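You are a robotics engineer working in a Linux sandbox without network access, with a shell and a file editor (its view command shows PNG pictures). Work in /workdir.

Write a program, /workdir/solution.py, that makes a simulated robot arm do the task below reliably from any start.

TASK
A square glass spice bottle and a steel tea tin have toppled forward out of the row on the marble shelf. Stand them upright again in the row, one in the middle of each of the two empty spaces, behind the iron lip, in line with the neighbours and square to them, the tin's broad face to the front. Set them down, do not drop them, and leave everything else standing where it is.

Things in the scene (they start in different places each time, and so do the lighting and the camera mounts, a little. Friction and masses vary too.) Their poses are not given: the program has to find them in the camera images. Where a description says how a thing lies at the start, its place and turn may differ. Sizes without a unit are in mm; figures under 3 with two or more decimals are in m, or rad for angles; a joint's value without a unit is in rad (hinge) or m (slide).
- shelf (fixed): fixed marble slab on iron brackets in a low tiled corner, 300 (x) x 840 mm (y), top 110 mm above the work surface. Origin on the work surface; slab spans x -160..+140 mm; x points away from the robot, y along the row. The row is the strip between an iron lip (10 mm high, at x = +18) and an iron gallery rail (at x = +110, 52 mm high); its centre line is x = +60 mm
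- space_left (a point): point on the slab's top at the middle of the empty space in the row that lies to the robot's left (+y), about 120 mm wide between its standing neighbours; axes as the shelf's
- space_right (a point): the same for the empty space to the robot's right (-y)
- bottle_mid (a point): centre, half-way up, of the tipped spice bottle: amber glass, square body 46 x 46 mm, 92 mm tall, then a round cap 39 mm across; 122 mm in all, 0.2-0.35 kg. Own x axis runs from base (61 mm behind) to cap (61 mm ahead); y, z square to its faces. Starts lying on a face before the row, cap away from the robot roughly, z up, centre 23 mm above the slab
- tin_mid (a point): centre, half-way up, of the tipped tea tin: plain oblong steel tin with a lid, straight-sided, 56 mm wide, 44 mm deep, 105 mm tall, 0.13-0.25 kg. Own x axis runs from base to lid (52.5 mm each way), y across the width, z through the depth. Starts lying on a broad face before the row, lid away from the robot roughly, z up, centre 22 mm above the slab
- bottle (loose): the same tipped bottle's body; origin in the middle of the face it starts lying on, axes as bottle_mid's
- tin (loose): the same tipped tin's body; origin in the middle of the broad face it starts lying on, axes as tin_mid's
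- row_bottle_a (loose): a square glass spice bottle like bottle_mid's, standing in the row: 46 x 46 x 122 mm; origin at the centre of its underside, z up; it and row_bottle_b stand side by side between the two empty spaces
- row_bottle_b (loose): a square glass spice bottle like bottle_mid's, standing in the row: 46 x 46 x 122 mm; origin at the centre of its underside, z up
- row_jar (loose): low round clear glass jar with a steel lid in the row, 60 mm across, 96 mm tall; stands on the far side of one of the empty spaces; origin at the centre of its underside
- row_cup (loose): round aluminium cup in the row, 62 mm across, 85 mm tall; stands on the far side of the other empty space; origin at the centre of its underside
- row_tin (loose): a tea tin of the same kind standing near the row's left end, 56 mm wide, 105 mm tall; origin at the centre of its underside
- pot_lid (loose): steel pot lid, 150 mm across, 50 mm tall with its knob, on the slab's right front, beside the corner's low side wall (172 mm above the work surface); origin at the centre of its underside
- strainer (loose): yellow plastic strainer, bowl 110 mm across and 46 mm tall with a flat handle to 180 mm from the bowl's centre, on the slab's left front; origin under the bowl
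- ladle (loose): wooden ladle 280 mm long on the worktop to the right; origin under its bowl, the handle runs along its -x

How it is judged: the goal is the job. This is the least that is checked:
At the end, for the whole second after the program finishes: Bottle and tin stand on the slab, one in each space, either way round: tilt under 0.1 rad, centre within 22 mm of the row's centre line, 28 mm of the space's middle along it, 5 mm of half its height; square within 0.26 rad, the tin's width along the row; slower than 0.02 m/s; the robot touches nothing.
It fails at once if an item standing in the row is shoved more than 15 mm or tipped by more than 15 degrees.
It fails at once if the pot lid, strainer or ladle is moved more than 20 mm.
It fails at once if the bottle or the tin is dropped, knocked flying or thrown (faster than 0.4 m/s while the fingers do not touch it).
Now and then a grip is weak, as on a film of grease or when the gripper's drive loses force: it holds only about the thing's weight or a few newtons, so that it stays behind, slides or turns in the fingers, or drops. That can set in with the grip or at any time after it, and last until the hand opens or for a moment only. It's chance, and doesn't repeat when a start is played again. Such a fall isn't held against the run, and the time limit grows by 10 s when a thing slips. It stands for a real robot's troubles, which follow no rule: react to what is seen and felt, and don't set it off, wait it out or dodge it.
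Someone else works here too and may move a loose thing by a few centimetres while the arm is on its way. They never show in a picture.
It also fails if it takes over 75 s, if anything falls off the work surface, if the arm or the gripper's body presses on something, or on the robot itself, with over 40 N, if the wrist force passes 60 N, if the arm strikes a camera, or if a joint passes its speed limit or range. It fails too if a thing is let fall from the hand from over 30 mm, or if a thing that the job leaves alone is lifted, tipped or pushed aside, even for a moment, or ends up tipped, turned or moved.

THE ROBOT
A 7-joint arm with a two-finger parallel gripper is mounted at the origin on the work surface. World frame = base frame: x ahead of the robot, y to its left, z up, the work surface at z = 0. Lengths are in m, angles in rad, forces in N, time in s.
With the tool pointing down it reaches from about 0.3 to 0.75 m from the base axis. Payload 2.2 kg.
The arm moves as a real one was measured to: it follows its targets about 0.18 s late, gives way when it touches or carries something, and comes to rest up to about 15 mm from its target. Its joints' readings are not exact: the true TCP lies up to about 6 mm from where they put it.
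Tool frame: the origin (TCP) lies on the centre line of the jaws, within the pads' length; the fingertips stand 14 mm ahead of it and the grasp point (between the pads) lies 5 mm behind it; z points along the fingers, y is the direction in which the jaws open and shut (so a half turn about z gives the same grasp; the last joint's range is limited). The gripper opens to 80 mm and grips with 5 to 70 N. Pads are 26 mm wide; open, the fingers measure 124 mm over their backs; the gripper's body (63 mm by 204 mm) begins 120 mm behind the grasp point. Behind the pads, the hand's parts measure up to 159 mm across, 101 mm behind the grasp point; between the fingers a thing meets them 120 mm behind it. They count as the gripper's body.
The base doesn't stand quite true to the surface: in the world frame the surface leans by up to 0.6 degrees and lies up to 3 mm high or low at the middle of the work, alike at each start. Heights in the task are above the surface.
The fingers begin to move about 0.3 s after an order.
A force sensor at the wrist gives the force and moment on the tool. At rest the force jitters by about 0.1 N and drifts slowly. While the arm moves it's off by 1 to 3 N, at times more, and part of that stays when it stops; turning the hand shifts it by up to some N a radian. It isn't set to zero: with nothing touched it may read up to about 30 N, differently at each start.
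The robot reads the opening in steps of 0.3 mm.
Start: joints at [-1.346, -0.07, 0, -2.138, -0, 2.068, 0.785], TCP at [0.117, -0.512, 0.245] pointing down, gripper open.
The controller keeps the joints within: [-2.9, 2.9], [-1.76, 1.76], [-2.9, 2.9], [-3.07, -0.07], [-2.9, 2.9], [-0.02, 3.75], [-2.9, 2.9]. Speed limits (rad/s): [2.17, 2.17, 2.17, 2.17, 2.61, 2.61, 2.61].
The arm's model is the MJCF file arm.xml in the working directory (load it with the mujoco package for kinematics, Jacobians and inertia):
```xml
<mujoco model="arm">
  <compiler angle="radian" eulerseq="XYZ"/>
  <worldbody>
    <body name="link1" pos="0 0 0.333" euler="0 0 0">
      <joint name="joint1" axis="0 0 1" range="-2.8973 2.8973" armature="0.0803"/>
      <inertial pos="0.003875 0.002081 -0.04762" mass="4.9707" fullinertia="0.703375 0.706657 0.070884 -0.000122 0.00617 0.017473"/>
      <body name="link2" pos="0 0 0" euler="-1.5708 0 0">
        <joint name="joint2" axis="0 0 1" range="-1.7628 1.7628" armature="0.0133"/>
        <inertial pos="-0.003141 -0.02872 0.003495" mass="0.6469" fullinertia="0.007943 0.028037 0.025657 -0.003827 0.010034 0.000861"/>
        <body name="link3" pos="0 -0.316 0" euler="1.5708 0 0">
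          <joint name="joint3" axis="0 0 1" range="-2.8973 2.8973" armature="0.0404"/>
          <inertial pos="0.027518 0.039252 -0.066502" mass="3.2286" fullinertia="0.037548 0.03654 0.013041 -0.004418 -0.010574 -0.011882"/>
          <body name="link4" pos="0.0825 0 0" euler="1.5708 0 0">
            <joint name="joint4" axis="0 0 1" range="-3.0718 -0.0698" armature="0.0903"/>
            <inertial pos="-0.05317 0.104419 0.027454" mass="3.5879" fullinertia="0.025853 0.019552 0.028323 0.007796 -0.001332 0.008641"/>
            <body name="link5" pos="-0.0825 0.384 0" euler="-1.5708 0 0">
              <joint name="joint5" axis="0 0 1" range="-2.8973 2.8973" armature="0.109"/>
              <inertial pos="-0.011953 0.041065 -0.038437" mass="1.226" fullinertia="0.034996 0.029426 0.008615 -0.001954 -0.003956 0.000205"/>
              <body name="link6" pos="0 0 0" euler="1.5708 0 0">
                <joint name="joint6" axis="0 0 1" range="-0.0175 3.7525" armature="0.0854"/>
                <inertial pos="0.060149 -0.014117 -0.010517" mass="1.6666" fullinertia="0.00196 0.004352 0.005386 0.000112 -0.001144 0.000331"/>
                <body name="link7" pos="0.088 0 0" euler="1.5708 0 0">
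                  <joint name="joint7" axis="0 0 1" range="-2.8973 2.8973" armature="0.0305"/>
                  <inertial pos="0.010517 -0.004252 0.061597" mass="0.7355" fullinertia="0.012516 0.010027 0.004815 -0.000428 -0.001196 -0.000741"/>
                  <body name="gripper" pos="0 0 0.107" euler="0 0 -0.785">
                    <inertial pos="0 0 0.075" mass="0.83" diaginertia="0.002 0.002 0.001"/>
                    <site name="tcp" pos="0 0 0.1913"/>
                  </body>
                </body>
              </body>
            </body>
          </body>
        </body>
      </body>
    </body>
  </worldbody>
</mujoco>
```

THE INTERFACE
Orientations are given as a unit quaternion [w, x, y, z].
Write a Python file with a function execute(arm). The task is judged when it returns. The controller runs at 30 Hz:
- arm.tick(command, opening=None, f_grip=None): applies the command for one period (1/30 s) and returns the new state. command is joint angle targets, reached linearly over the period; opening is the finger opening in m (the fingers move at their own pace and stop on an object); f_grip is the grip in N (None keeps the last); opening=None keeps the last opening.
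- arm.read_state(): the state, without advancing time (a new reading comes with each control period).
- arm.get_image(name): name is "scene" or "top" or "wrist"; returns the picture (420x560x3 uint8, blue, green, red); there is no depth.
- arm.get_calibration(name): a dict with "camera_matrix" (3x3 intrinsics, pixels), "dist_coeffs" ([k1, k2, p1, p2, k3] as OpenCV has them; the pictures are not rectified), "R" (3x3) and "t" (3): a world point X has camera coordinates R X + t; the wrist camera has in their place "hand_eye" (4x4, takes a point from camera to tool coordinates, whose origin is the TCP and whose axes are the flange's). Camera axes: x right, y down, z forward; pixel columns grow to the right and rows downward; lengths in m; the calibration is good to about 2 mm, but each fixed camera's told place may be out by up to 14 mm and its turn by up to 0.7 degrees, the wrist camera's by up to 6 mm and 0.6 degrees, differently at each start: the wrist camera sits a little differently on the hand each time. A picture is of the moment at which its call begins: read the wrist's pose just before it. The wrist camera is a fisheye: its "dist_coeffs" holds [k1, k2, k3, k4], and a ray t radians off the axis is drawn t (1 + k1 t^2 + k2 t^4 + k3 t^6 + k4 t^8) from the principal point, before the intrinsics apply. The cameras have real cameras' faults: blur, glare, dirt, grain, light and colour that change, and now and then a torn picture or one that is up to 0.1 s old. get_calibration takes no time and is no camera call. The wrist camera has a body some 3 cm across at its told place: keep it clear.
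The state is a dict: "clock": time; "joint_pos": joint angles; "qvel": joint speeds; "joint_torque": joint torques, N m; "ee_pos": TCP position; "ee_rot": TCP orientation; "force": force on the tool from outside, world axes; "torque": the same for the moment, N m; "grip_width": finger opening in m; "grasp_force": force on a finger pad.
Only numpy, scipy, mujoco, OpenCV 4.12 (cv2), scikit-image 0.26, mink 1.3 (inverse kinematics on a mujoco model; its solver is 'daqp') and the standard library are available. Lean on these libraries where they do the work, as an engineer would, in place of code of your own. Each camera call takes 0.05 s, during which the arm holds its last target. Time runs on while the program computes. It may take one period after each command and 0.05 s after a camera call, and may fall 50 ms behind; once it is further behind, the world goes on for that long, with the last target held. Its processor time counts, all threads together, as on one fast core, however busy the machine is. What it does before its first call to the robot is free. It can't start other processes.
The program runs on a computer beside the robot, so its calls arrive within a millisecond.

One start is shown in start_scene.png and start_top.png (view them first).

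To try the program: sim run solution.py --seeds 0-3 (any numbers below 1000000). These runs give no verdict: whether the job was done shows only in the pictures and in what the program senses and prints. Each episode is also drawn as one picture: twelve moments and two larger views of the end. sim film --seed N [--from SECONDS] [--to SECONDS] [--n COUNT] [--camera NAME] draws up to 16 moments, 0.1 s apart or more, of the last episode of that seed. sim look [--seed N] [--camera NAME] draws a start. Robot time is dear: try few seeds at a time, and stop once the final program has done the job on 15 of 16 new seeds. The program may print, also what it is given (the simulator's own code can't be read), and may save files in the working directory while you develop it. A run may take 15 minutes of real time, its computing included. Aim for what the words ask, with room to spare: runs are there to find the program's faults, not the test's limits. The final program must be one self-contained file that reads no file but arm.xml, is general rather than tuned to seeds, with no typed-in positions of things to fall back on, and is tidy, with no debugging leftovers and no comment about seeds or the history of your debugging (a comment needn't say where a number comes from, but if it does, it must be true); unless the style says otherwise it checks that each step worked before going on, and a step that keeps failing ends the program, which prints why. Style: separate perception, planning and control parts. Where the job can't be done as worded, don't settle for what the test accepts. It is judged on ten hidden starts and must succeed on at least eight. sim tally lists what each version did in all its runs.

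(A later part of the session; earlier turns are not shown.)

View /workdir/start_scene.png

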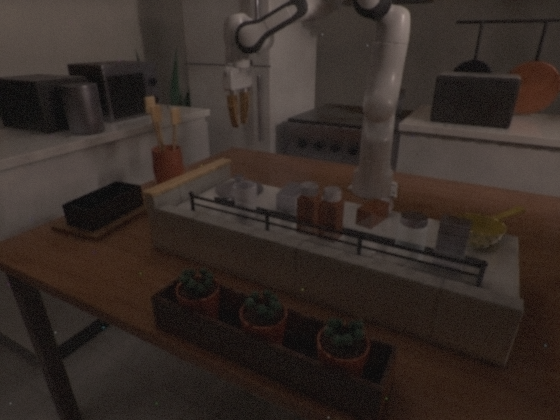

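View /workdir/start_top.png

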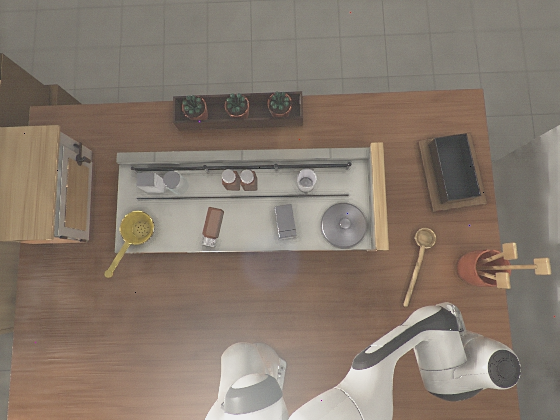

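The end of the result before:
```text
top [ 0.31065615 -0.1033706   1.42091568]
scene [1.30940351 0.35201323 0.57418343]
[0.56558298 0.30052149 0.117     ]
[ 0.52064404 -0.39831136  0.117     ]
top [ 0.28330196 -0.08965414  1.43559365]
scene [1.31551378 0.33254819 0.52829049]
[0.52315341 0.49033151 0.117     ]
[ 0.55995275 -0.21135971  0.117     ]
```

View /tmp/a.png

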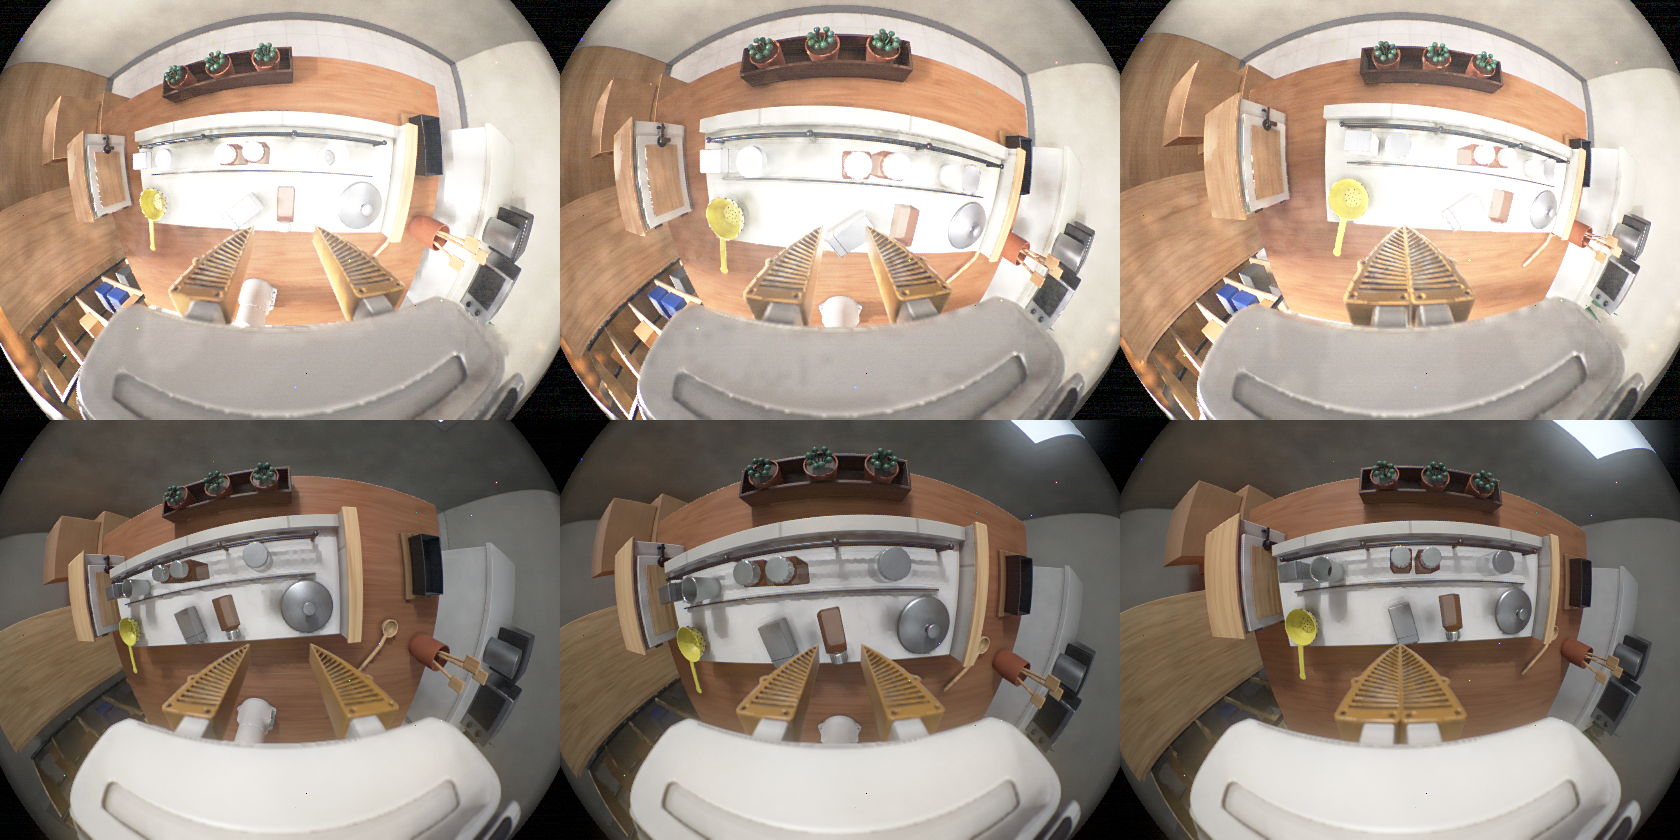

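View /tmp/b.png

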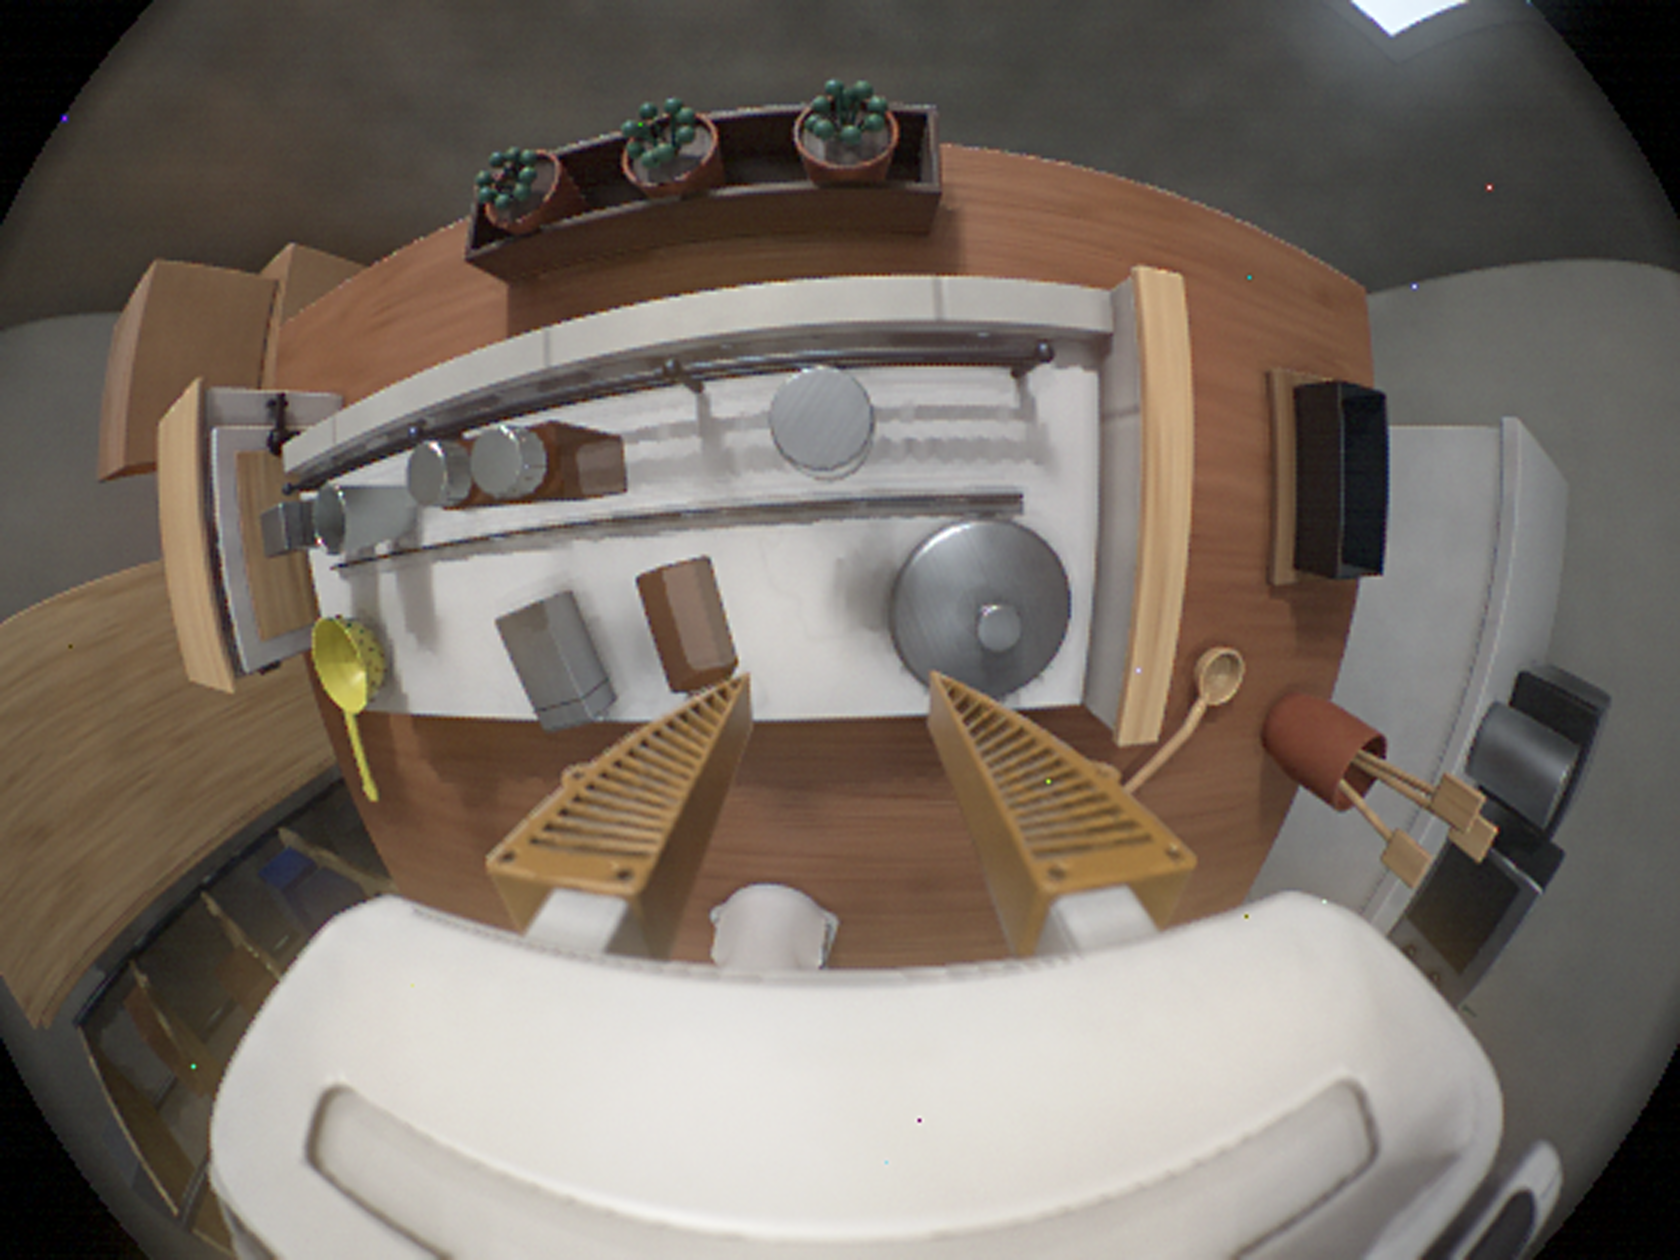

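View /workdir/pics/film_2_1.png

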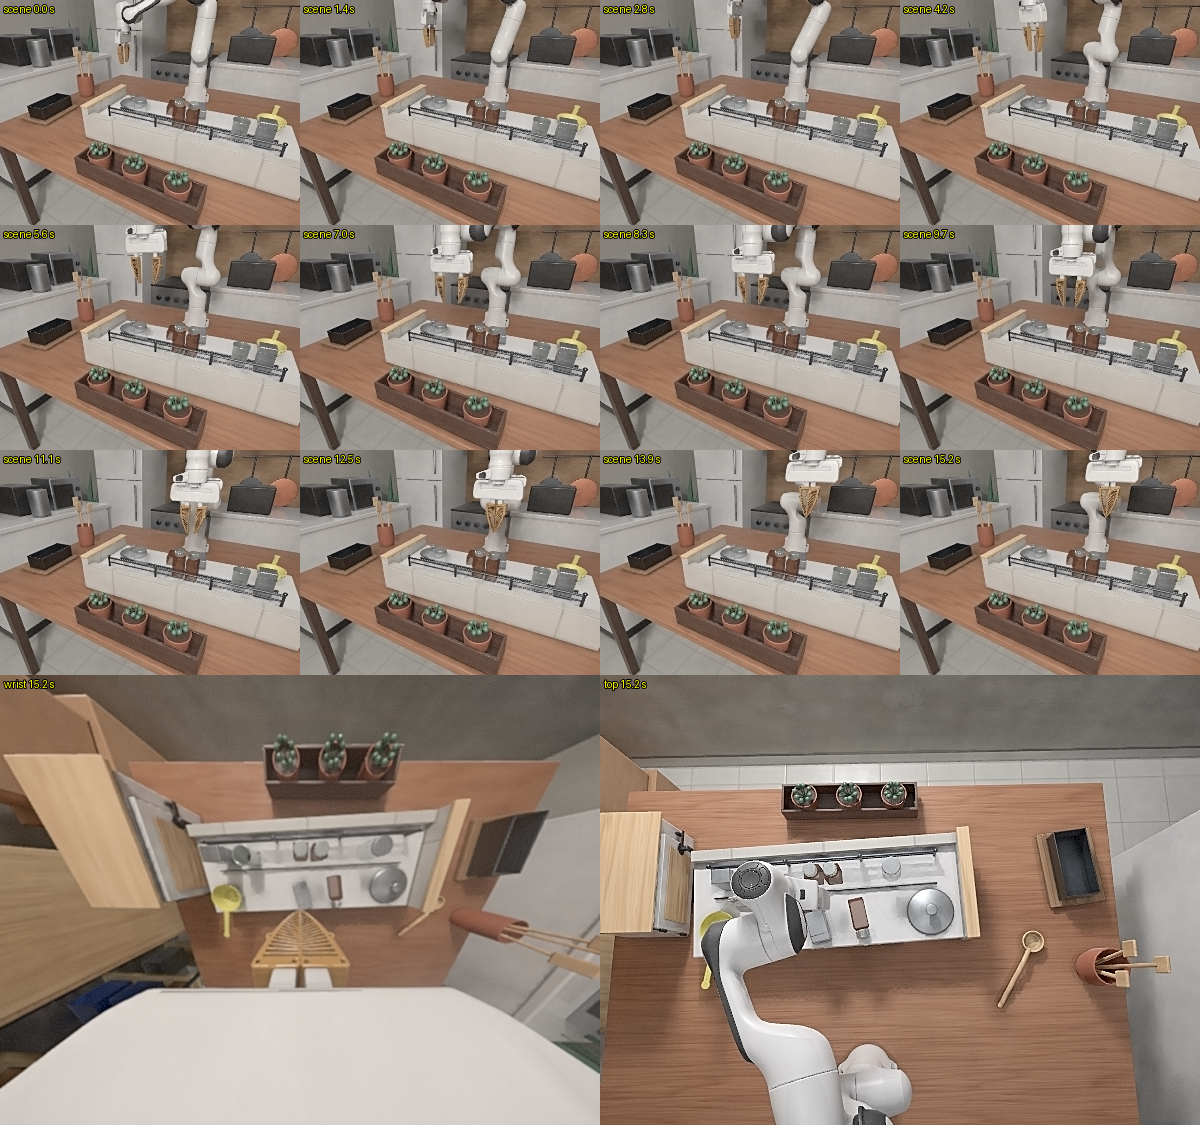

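```bash
cd /workdir; cat > dev/kin.py <<'E'
import numpy as np, mujoco, mink, time
from scipy.spatial.transform import Rotation as Ro
np.set_printoptions(precision=2,suppress=True,linewidth=160)
m=mujoco.MjModel.from_xml_path('arm.xml'); m.jnt_range[:,0]+=.12; m.jnt_range[:,1]-=.12
c=mink.Configuration(m); t=mink.FrameTask('tcp','site',1.,.3,lm_damping=.3); lim=[mink.ConfigurationLimit(m)]
N=0
def ik(p,R,q):
    global N
    T=np.eye(4);T[:3,:3]=R;T[:3,3]=p
    c.update(q);t.set_target(mink.SE3.from_matrix(T))
    for i in range(40):
        v=mink.solve_ik(c,[t],1.,'daqp',damping=1e-5,limits=lim); c.integrate_inplace(v,1.);N+=1
        if abs(v).max()<1e-3: break
    return c.q if np.linalg.norm(t.compute_error(c))<2e-3 else None
D=np.diag([1.,-1,-1]);t0=time.time()
for p,ths in (([.43,0,.14],(25,35,45,55)),([.43,.2,.14],(35,45)),([.585,.0,.18],(35,45,55,65,-35)),([.585,.25,.18],(45,55))):
  for th in ths:
    for fl in (0,180):
      R=Ro.from_euler('y',-th,degrees=True).as_matrix()@D@Ro.from_euler('z',fl,degrees=True).as_matrix()
      for q5 in (-2,0,2):
        q7=(.785-q5+np.radians(fl)+np.pi)%(2*np.pi)-np.pi
        print(p,th,fl,q5,ik(p,R,np.array([0,-.3,0,-2.5,q5,2.6,np.clip(q7,-2.6,2.6)])))
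print((time.time()-t0)/N,N)
E
python3 dev/kin.py
cat > dev/ident.py <<'E'
import numpy as np, mujoco,pickle
np.set_printoptions(precision=3,suppress=True,linewidth=160)
import matplotlib; matplotlib.use('Agg'); import matplotlib.pyplot as plt
E
python3 dev/ident.py; python3 -c "import torch" ; python3 -c "
import cv2,numpy as np,pickle
r=[]
for f in ['112226','81738']:
  cal,sh,log=pickle.load(open(f'data/probe_{f}.pkl','rb'))
  w=[s for s in sh if s[0]=='wrist'];c=cal['wrist'];H=np.linalg.inv(c['hand_eye'])
  s=w[1];g=s[1]['grip_width']/2
  im=cv2.resize(s[2][210:340,150:420],None,fx=6,fy=6,interpolation=cv2.INTER_CUBIC)
  P=np.array([[x,k*(g+y),z] for x in(-.013,.013) for k in(-1,1) for y,z in((0,.014),(0,-.106),(.0395,-.106))])
  uv=cv2.fisheye.projectPoints((P@H[:3,:3].T+H[:3,3])[None],np.zeros(3),np.zeros(3),c['camera_matrix'],c['dist_coeffs'])[0][0]
  for u in uv: cv2.circle(im,tuple(((u-[150,210]+.5)*6).astype(int).tolist()),3,(255,0,0),-1)
  r.append(im)
cv2.imwrite('/tmp/a.png',np.vstack(r))
"
```

View /tmp/a.png

```text
[0.43, 0, 0.14] 25 0 -2 None
[0.43, 0, 0.14] 25 0 0 None
[0.43, 0, 0.14] 25 0 2 [ 1.18 -0.24 -0.97 -2.51  2.42  3.56 -1.55]
[0.43, 0, 0.14] 25 180 -2 [-1.18 -0.24  0.97 -2.51 -2.42  3.56 -0.02]
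[0.43, 0, 0.14] 25 180 0 None
[0.43, 0, 0.14] 25 180 2 [ 1.18 -0.24 -0.97 -2.51  2.42  3.56  1.59]
[0.43, 0, 0.14] 35 0 -2 [ 0.08 -0.28 -0.36 -2.77 -2.14  3.23  2.65]
[0.43, 0, 0.14] 35 0 0 [-0.94 -0.37  0.61 -2.95 -1.29  3.53  1.88]
[0.43, 0, 0.14] 35 0 2 [-0.05 -0.27  0.32 -2.75  2.2   3.24 -1.15]
[0.43, 0, 0.14] 35 180 -2 [ 0.05 -0.27 -0.32 -2.75 -2.2   3.24 -0.42]
[0.43, 0, 0.14] 35 180 0 [-0.94 -0.37  0.61 -2.95 -1.29  3.53 -1.27]
[0.43, 0, 0.14] 35 180 2 [-0.05 -0.27  0.32 -2.75  2.2   3.24  1.99]
[0.43, 0, 0.14] 45 0 -2 [ 0.68 -0.55 -0.99 -2.89 -2.46  2.89  2.78]
[0.43, 0, 0.14] 45 0 0 None
[0.43, 0, 0.14] 45 0 2 [-0.39 -0.38  0.55 -2.82  2.77  3.01 -1.76]
[0.43, 0, 0.14] 45 180 -2 [ 0.39 -0.38 -0.55 -2.82 -2.77  3.01  0.19]
[0.43, 0, 0.14] 45 180 0 None
[0.43, 0, 0.14] 45 180 2 [-0.39 -0.38  0.55 -2.82  2.77  3.01  1.38]
[0.43, 0, 0.14] 55 0 -2 None
[0.43, 0, 0.14] 55 0 0 None
[0.43, 0, 0.14] 55 0 2 None
[0.43, 0, 0.14] 55 180 -2 None
[0.43, 0, 0.14] 55 180 0 None
[0.43, 0, 0.14] 55 180 2 None
[0.43, 0.2, 0.14] 35 0 -2 [ 0.25 -0.24  0.15 -2.77 -1.38  2.95  2.5 ]
[0.43, 0.2, 0.14] 35 0 0 [-0.43 -0.43  1.03 -2.92 -0.13  3.2   1.57]
[0.43, 0.2, 0.14] 35 0 2 [ 0.13  0.02  0.76 -2.59  1.79  3.63 -0.24]
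[0.43, 0.2, 0.14] 35 180 -2 [ 0.23 -0.24  0.16 -2.77 -1.37  2.95 -0.64]
[0.43, 0.2, 0.14] 35 180 0 [-0.43 -0.43  1.03 -2.92 -0.13  3.2  -1.57]
[0.43, 0.2, 0.14] 35 180 2 [ 2.21  0.1  -1.33 -2.56  1.94  3.54  2.78]
[0.43, 0.2, 0.14] 45 0 -2 [ 1.68 -0.71 -1.21 -2.84 -1.97  2.22  2.78]
[0.43, 0.2, 0.14] 45 0 0 [-0.67 -0.41  1.59 -2.95  0.74  3.5   1.04]
[0.43, 0.2, 0.14] 45 0 2 [-0.78 -0.6   1.6  -2.54  2.76  3.23 -1.  ]
[0.43, 0.2, 0.14] 45 180 -2 [ 0.28 -0.24  0.2  -2.77 -1.91  2.83 -0.05]
[0.43, 0.2, 0.14] 45 180 0 [-0.67 -0.41  1.59 -2.95  0.74  3.5  -2.1 ]
[0.43, 0.2, 0.14] 45 180 2 [-0.78 -0.6   1.6  -2.54  2.76  3.23  2.14]
[0.585, 0.0, 0.18] 35 0 -2 [ 0.28 -0.05 -0.32 -2.62 -0.2   3.18  0.94]
[0.585, 0.0, 0.18] 35 0 0 [-0.   -0.05  0.   -2.63 -0.    3.18  0.79]
[0.585, 0.0, 0.18] 35 0 2 [-0.34 -0.06  0.38 -2.62  0.24  3.18  0.6 ]
[0.585, 0.0, 0.18] 35 180 -2 [ 0.34 -0.06 -0.38 -2.62 -0.24  3.18 -2.17]
[0.585, 0.0, 0.18] 35 180 0 [-0.   -0.05  0.   -2.63 -0.    3.18 -2.36]
[0.585, 0.0, 0.18] 35 180 2 None
[0.585, 0.0, 0.18] 45 0 -2 [-1.64  0.22  1.49 -2.39 -2.25  3.08  2.77]
[0.585, 0.0, 0.18] 45 0 0 [-0.    0.    0.   -2.73  0.    3.52  0.78]
[0.585, 0.0, 0.18] 45 0 2 [ 1.07  0.06 -0.99 -2.28  2.78  3.19 -1.9 ]
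[0.585, 0.0, 0.18] 45 180 -2 [-1.07  0.06  0.99 -2.28 -2.78  3.19  0.33]
[0.585, 0.0, 0.18] 45 180 0 [-0.    0.    0.   -2.73  0.    3.52 -2.36]
[0.585, 0.0, 0.18] 45 180 2 [ 1.07  0.06 -0.99 -2.28  2.78  3.19  1.24]
[0.585, 0.0, 0.18] 55 0 -2 [ 1.4  -0.61 -1.53 -2.53 -2.52  2.71  2.78]
[0.585, 0.0, 0.18] 55 0 0 None
[0.585, 0.0, 0.18] 55 0 2 [-1.38 -0.28  1.46 -2.47  2.78  2.87 -1.73]
[0.585, 0.0, 0.18] 55 180 -2 [ 1.38 -0.28 -1.46 -2.47 -2.78  2.87  0.16]
[0.585, 0.0, 0.18] 55 180 0 None
[0.585, 0.0, 0.18] 55 180 2 [-1.38 -0.28  1.46 -2.47  2.78  2.87  1.41]
[0.585, 0.0, 0.18] 65 0 -2 [ 1.37 -1.13 -1.64 -2.66 -2.78  2.38  2.51]
[0.585, 0.0, 0.18] 65 0 0 None
[0.585, 0.0, 0.18] 65 0 2 [-1.37 -1.13  1.64 -2.66  2.78  2.38 -0.94]
[0.585, 0.0, 0.18] 65 180 -2 [ 1.37 -1.13 -1.64 -2.66 -2.78  2.38 -0.63]
[0.585, 0.0, 0.18] 65 180 0 None
[0.585, 0.0, 0.18] 65 180 2 [-1.37 -1.13  1.64 -2.66  2.78  2.38  2.2 ]
[0.585, 0.0, 0.18] -35 0 -2 [-0.1   0.85  0.19 -0.95 -0.11  1.18  0.84]
[0.585, 0.0, 0.18] -35 0 0 [-0.    0.85  0.   -0.95 -0.    1.19  0.78]
[0.585, 0.0, 0.18] -35 0 2 [ 0.1   0.85 -0.19 -0.95  0.11  1.18  0.73]
[0.585, 0.0, 0.18] -35 180 -2 [-0.1   0.85  0.19 -0.95 -0.11  1.18 -2.3 ]
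[0.585, 0.0, 0.18] -35 180 0 [-0.    0.85  0.   -0.95 -0.    1.19 -2.36]
[0.585, 0.0, 0.18] -35 180 2 None
[0.585, 0.25, 0.18] 45 0 -2 [ 0.24  0.09  0.17 -2.32 -1.61  2.85  2.68]
[0.585, 0.25, 0.18] 45 0 0 [-0.24  0.11  0.65 -2.32 -1.64  2.81  2.68]
[0.585, 0.25, 0.18] 45 0 2 [ 0.84  0.3  -0.08 -2.17  1.66  3.63 -0.29]
[0.585, 0.25, 0.18] 45 180 -2 [ 0.23  0.09  0.18 -2.32 -1.61  2.85 -0.46]
[0.585, 0.25, 0.18] 45 180 0 [-0.24  0.11  0.65 -2.32 -1.64  2.81 -0.46]
[0.585, 0.25, 0.18] 45 180 2 [ 1.2   0.34 -0.47 -2.15  1.81  3.53  2.78]
[0.585, 0.25, 0.18] 55 0 -2 [-0.97  0.71  1.53 -2.44 -2.15  2.17  2.77]
[0.585, 0.25, 0.18] 55 0 0 [ 1.53  0.44 -0.82 -2.47  0.87  3.63  0.72]
[0.585, 0.25, 0.18] 55 0 2 [ 1.53  0.44 -0.82 -2.47  0.87  3.63  0.72]
[0.585, 0.25, 0.18] 55 180 -2 [ 0.26  0.09  0.21 -2.35 -2.04  2.7  -0.01]
[0.585, 0.25, 0.18] 55 180 0 [ 1.53  0.44 -0.82 -2.47  0.87  3.63 -2.42]
[0.585, 0.25, 0.18] 55 180 2 [ 1.94  0.91 -1.28 -2.23  2.27  3.09  2.77]
0.000383414687513528 767
Traceback (most recent call last):
  File "/workdir/dev/ident.py", line 3, in <module>
    import matplotlib; matplotlib.use('Agg'); import matplotlib.pyplot as plt
    ^^^^^^^^^^^^^^^^^
ModuleNotFoundError: No module named 'matplotlib'
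Traceback (most recent call last):
  File "<string>", line 1, in <module>
    import torch
ModuleNotFoundError: No module named 'torch'
```

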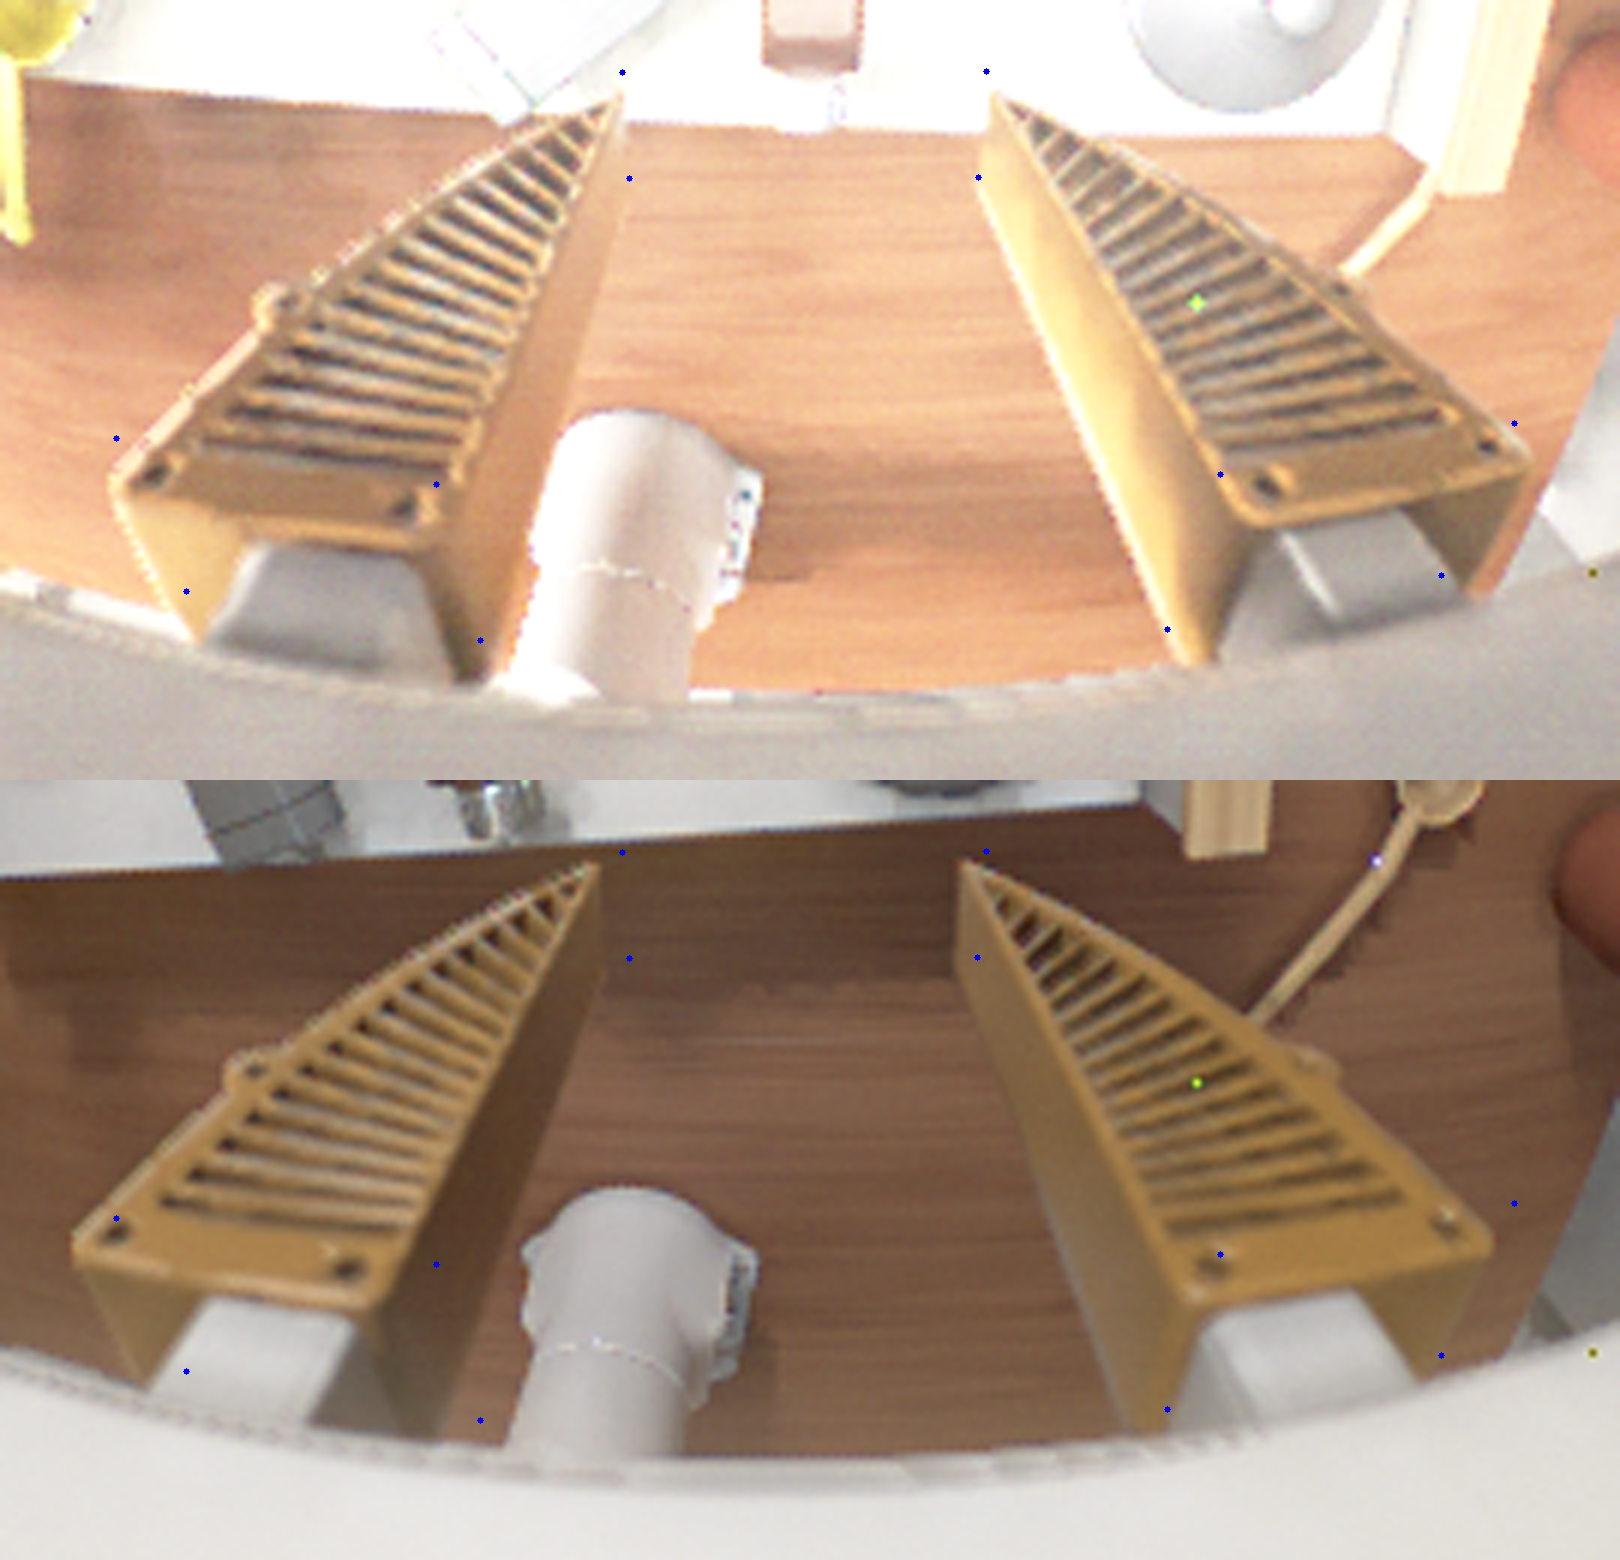

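```bash
cd /workdir; cat > dev/armsim.py <<'E'
import numpy as np, mujoco,pickle
np.set_printoptions(precision=3,suppress=True,linewidth=160)
Kq=np.array([40,30,50,25,35,25,10.]);Kd=np.array([4,6,5,5,3,2,1.])
class Sim:
    def __init__(s,p,q0):
        s.m=m=mujoco.MjModel.from_xml_path('arm.xml');m.opt.gravity[:]=0;m.opt.timestep=1/600;m.dof_frictionloss[:]=abs(p[:7]);m.dof_solimp[:,:2]=.99
        s.d=mujoco.MjData(m);s.d.qpos[:]=q0;s.p=p;s.h=[np.array(q0)]*200;mujoco.mj_forward(m,s.d);s.F=np.zeros(6)
    def tick(s,c):
        m,d,p=s.m,s.d,s.p;a=s.h[-1];J=np.zeros((6,7));Kx=np.repeat([p[7]*400,p[8]*15],3);Dx=np.repeat([37*p[9],2*p[10]],3)
        for i in range(20):
            s.h.append(a+(c-a)*(i+1)/20);k=abs(p[13])*60;i0=int(k);t=s.h[-1-i0]*(1-k+i0)+s.h[-2-i0]*(k-i0)
            mujoco.mj_jacSite(m,d,J[:3],J[3:],0);e=t-d.qpos
            d.qfrc_applied[:]=J.T@(Kx*(J@e)-Dx*(J@d.qvel)+s.F)+p[11]*Kq*e-p[12]*Kd*d.qvel+p[14:21]
            mujoco.mj_step(m,d)
        return d.qpos.copy()
if __name__=='__main__':
    from scipy.optimize import least_squares
    cal,sh,log=pickle.load(open('data/probe_81738.pkl','rb'))
    p0=np.r_[[.5]*7,1,1,1,1,1,1,.3,[0.01]*7]
    def f(p):
        s=Sim(p,log[0][1]['joint_pos']);r=[];t=log[0][1]['clock']-1/30
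        for c,st in log:
            for k in range(int(round((st['clock']-t)*30))-1): s.tick(s.h[-1])
            t=st['clock'];r.append(s.tick(c)-st['joint_pos'])
        return np.r_[np.ravel(r),(p-p0)*.003]
    r=least_squares(f,p0,diff_step=3e-2,max_nfev=15);print(r.x,r.fun[:-21].reshape(-1,7).std(0));np.save('data/armp.npy',r.x)
    for c,s in log[60:170:4]: print(round(s['clock'],2),c-s['joint_pos'],s['qvel'][0].round(2),s['force'],s['torque'])
    print([round(s['grip_width']*1000) for c,s in log[210:330]])
E
time python3 dev/armsim.py
cat > dev/ortho.py <<'E'
import cv2,numpy as np,pickle
from scipy.spatial.transform import Rotation as Ro
cal,sh,log=pickle.load(open('data/probe_81738.pkl','rb'))
a=np.median([s[2] for s in sh if s[0]=='scene'][:3],0).astype(np.uint8)
cal,sh,log=pickle.load(open('data/probe_112226.pkl','rb'))
b=np.median([s[2] for s in sh if s[0]=='scene'][:3],0).astype(np.uint8)
cv2.imwrite('/tmp/a.png',cv2.resize(np.vstack([a[140:350,100:],b[140:350,100:]]),None,fx=3.5,fy=3.5,interpolation=cv2.INTER_CUBIC))
E
python3 dev/ortho.py; for s in 2 3 4 5 6 7 8 9 10 11 12 13; do sim look --seed $s --camera wrist; done;  python3 -c "
import cv2,numpy as np
c=[cv2.imread(f'pics/look_{i}.png')[40:380,50:510] for i in range(14,26)]
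cv2.imwrite('/tmp/b.png',np.vstack([np.hstack(c[i:i+4]) for i in range(0,12,4)]))
"
```

View /tmp/a.png

View /tmp/b.png

```text
[ 0.417  1.25   0.446  1.259  2.828  0.835  1.851  1.781  4.752  1.432  3.602  0.803  1.013  0.819 -0.586  0.555  0.003  0.226 -0.607  0.035  0.119] [0.001 0.002 0.001 0.001 0.002 0.002 0.002]
2.38 [ 0.003  0.    -0.001  0.007  0.002 -0.013  0.007] -0.0 [  2.654 -15.185  -7.049] [ 0.056 -0.002  0.049]
2.52 [ 0.003  0.    -0.001  0.007  0.002 -0.013  0.007] -0.0 [  2.495 -15.252  -7.066] [ 0.059 -0.006  0.069]
2.65 [ 0.007  0.001 -0.002  0.007  0.002 -0.012  0.007] 0.0 [  2.507 -15.084  -6.972] [ 0.058 -0.002  0.05 ]
2.78 [ 0.02   0.002 -0.004  0.007  0.001 -0.011  0.003] 0.02 [  2.244 -15.023  -6.574] [0.039 0.014 0.055]
2.92 [ 0.043  0.005 -0.009  0.006 -0.    -0.007 -0.004] 0.11 [  1.536 -15.489  -7.111] [0.029 0.073 0.051]
3.05 [ 0.071  0.009 -0.017  0.004 -0.002 -0.    -0.016] 0.23 [  1.828 -16.229  -7.702] [0.011 0.08  0.034]
3.18 [ 0.101  0.015 -0.027  0.001 -0.005  0.009 -0.032] 0.37 [  1.978 -15.393  -7.064] [0.021 0.086 0.028]
3.32 [ 0.131  0.019 -0.04  -0.002 -0.009  0.02  -0.047] 0.51 [  1.976 -14.986  -7.627] [0.005 0.083 0.008]
3.45 [ 0.156  0.02  -0.049 -0.005 -0.014  0.029 -0.056] 0.66 [  2.564 -14.614  -5.844] [-0.011  0.078 -0.002]
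3.58 [ 0.175  0.018 -0.055 -0.009 -0.018  0.033 -0.062] 0.77 [  2.479 -15.233  -8.821] [-0.04   0.084 -0.021]
3.72 [ 0.187  0.015 -0.059 -0.014 -0.024  0.035 -0.067] 0.86 [  3.936 -14.077  -7.08 ] [-0.067  0.092 -0.038]
3.85 [ 0.191  0.011 -0.061 -0.018 -0.027  0.037 -0.069] 0.91 [  4.685 -12.917  -8.516] [-0.089  0.068 -0.054]
3.98 [ 0.186  0.007 -0.062 -0.022 -0.028  0.037 -0.07 ] 0.91 [  3.368 -12.181  -7.899] [-0.076  0.064 -0.084]
4.12 [ 0.174  0.003 -0.061 -0.025 -0.027  0.037 -0.069] 0.87 [  5.47  -12.72   -6.099] [-0.07   0.042 -0.102]
4.25 [ 0.156 -0.    -0.058 -0.027 -0.026  0.036 -0.066] 0.79 [  4.782 -13.005  -7.645] [-0.064  0.06  -0.104]
4.38 [ 0.132 -0.003 -0.054 -0.027 -0.024  0.034 -0.061] 0.68 [  4.764 -10.141  -5.628] [-0.048  0.067 -0.104]
4.52 [ 0.105 -0.006 -0.048 -0.026 -0.022  0.031 -0.055] 0.55 [ 5.477 -9.784 -6.402] [-0.043  0.064 -0.127]
4.65 [ 0.077 -0.008 -0.042 -0.025 -0.02   0.028 -0.047] 0.4 [  5.585 -10.709  -6.703] [-0.036  0.082 -0.127]
4.78 [ 0.052 -0.009 -0.035 -0.024 -0.018  0.026 -0.04 ] 0.25 [  4.336 -10.166  -7.217] [-0.045  0.089 -0.128]
4.92 [ 0.032 -0.011 -0.029 -0.024 -0.016  0.024 -0.033] 0.13 [ 3.852 -9.574 -7.299] [-0.058  0.111 -0.13 ]
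5.05 [ 0.022 -0.011 -0.025 -0.023 -0.016  0.023 -0.028] 0.04 [ 3.735 -9.895 -7.004] [-0.09   0.127 -0.14 ]
5.18 [ 0.019 -0.011 -0.022 -0.023 -0.015  0.023 -0.024] 0.0 [ 3.948 -9.952 -6.613] [-0.112  0.122 -0.134]
5.32 [ 0.019 -0.011 -0.02  -0.024 -0.015  0.023 -0.022] 0.0 [  3.871 -10.007  -6.707] [-0.132  0.131 -0.132]
5.45 [ 0.019 -0.011 -0.02  -0.024 -0.016  0.023 -0.021] 0.0 [ 3.907 -9.989 -6.893] [-0.125  0.132 -0.132]
5.58 [ 0.019 -0.011 -0.02  -0.023 -0.016  0.023 -0.021] 0.0 [ 3.894 -9.849 -6.763] [-0.133  0.145 -0.135]
5.92 [ 0.019 -0.01  -0.019 -0.024 -0.015  0.024 -0.021] 0.0 [  3.843 -10.07   -6.829] [-0.12   0.14  -0.128]
6.05 [ 0.02  -0.007 -0.016 -0.03  -0.014  0.033 -0.016] 0.01 [  3.944 -10.142  -6.483] [-0.135  0.131 -0.141]
6.18 [ 0.022  0.001 -0.009 -0.041 -0.011  0.05  -0.005] 0.04 [  3.555 -10.086  -6.318] [-0.125  0.174 -0.146]
[80, 80, 80, 80, 80, 80, 80, 80, 80, 80, 80, 80, 79, 76, 74, 71, 67, 64, 61, 58, 57, 56, 56, 56, 56, 56, 56, 56, 56, 56, 56, 56, 56, 56, 56, 56, 56, 56, 56, 56, 56, 56, 56, 56, 56, 56, 56, 56, 56, 56, 56, 56, 56, 56, 56, 56, 56, 56, 56, 56, 56, 56, 56, 56, 56, 56, 56, 55, 53, 50, 47, 43, 40, 37, 34, 32, 31, 30, 30, 30, 30, 30, 30, 30, 30, 30, 30, 30, 30, 30, 30, 30, 30, 30, 30, 30, 30, 30, 30, 30, 30, 30, 30, 30, 30, 30, 30, 30, 30, 30, 30, 30, 30, 30, 30, 30, 30, 30, 30, 30]
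picture: /workdir/pics/look_14.png
picture: /workdir/pics/look_15.png
picture: /workdir/pics/look_16.png
picture: /workdir/pics/look_17.png
picture: /workdir/pics/look_18.png
picture: /workdir/pics/look_19.png
picture: /workdir/pics/look_20.png
picture: /workdir/pics/look_21.png
picture: /workdir/pics/look_22.png
picture: /workdir/pics/look_23.png
picture: /workdir/pics/look_24.png
picture: /workdir/pics/look_25.png

real	1m1.663s
user	1m3.708s
sys	0m0.180s
```

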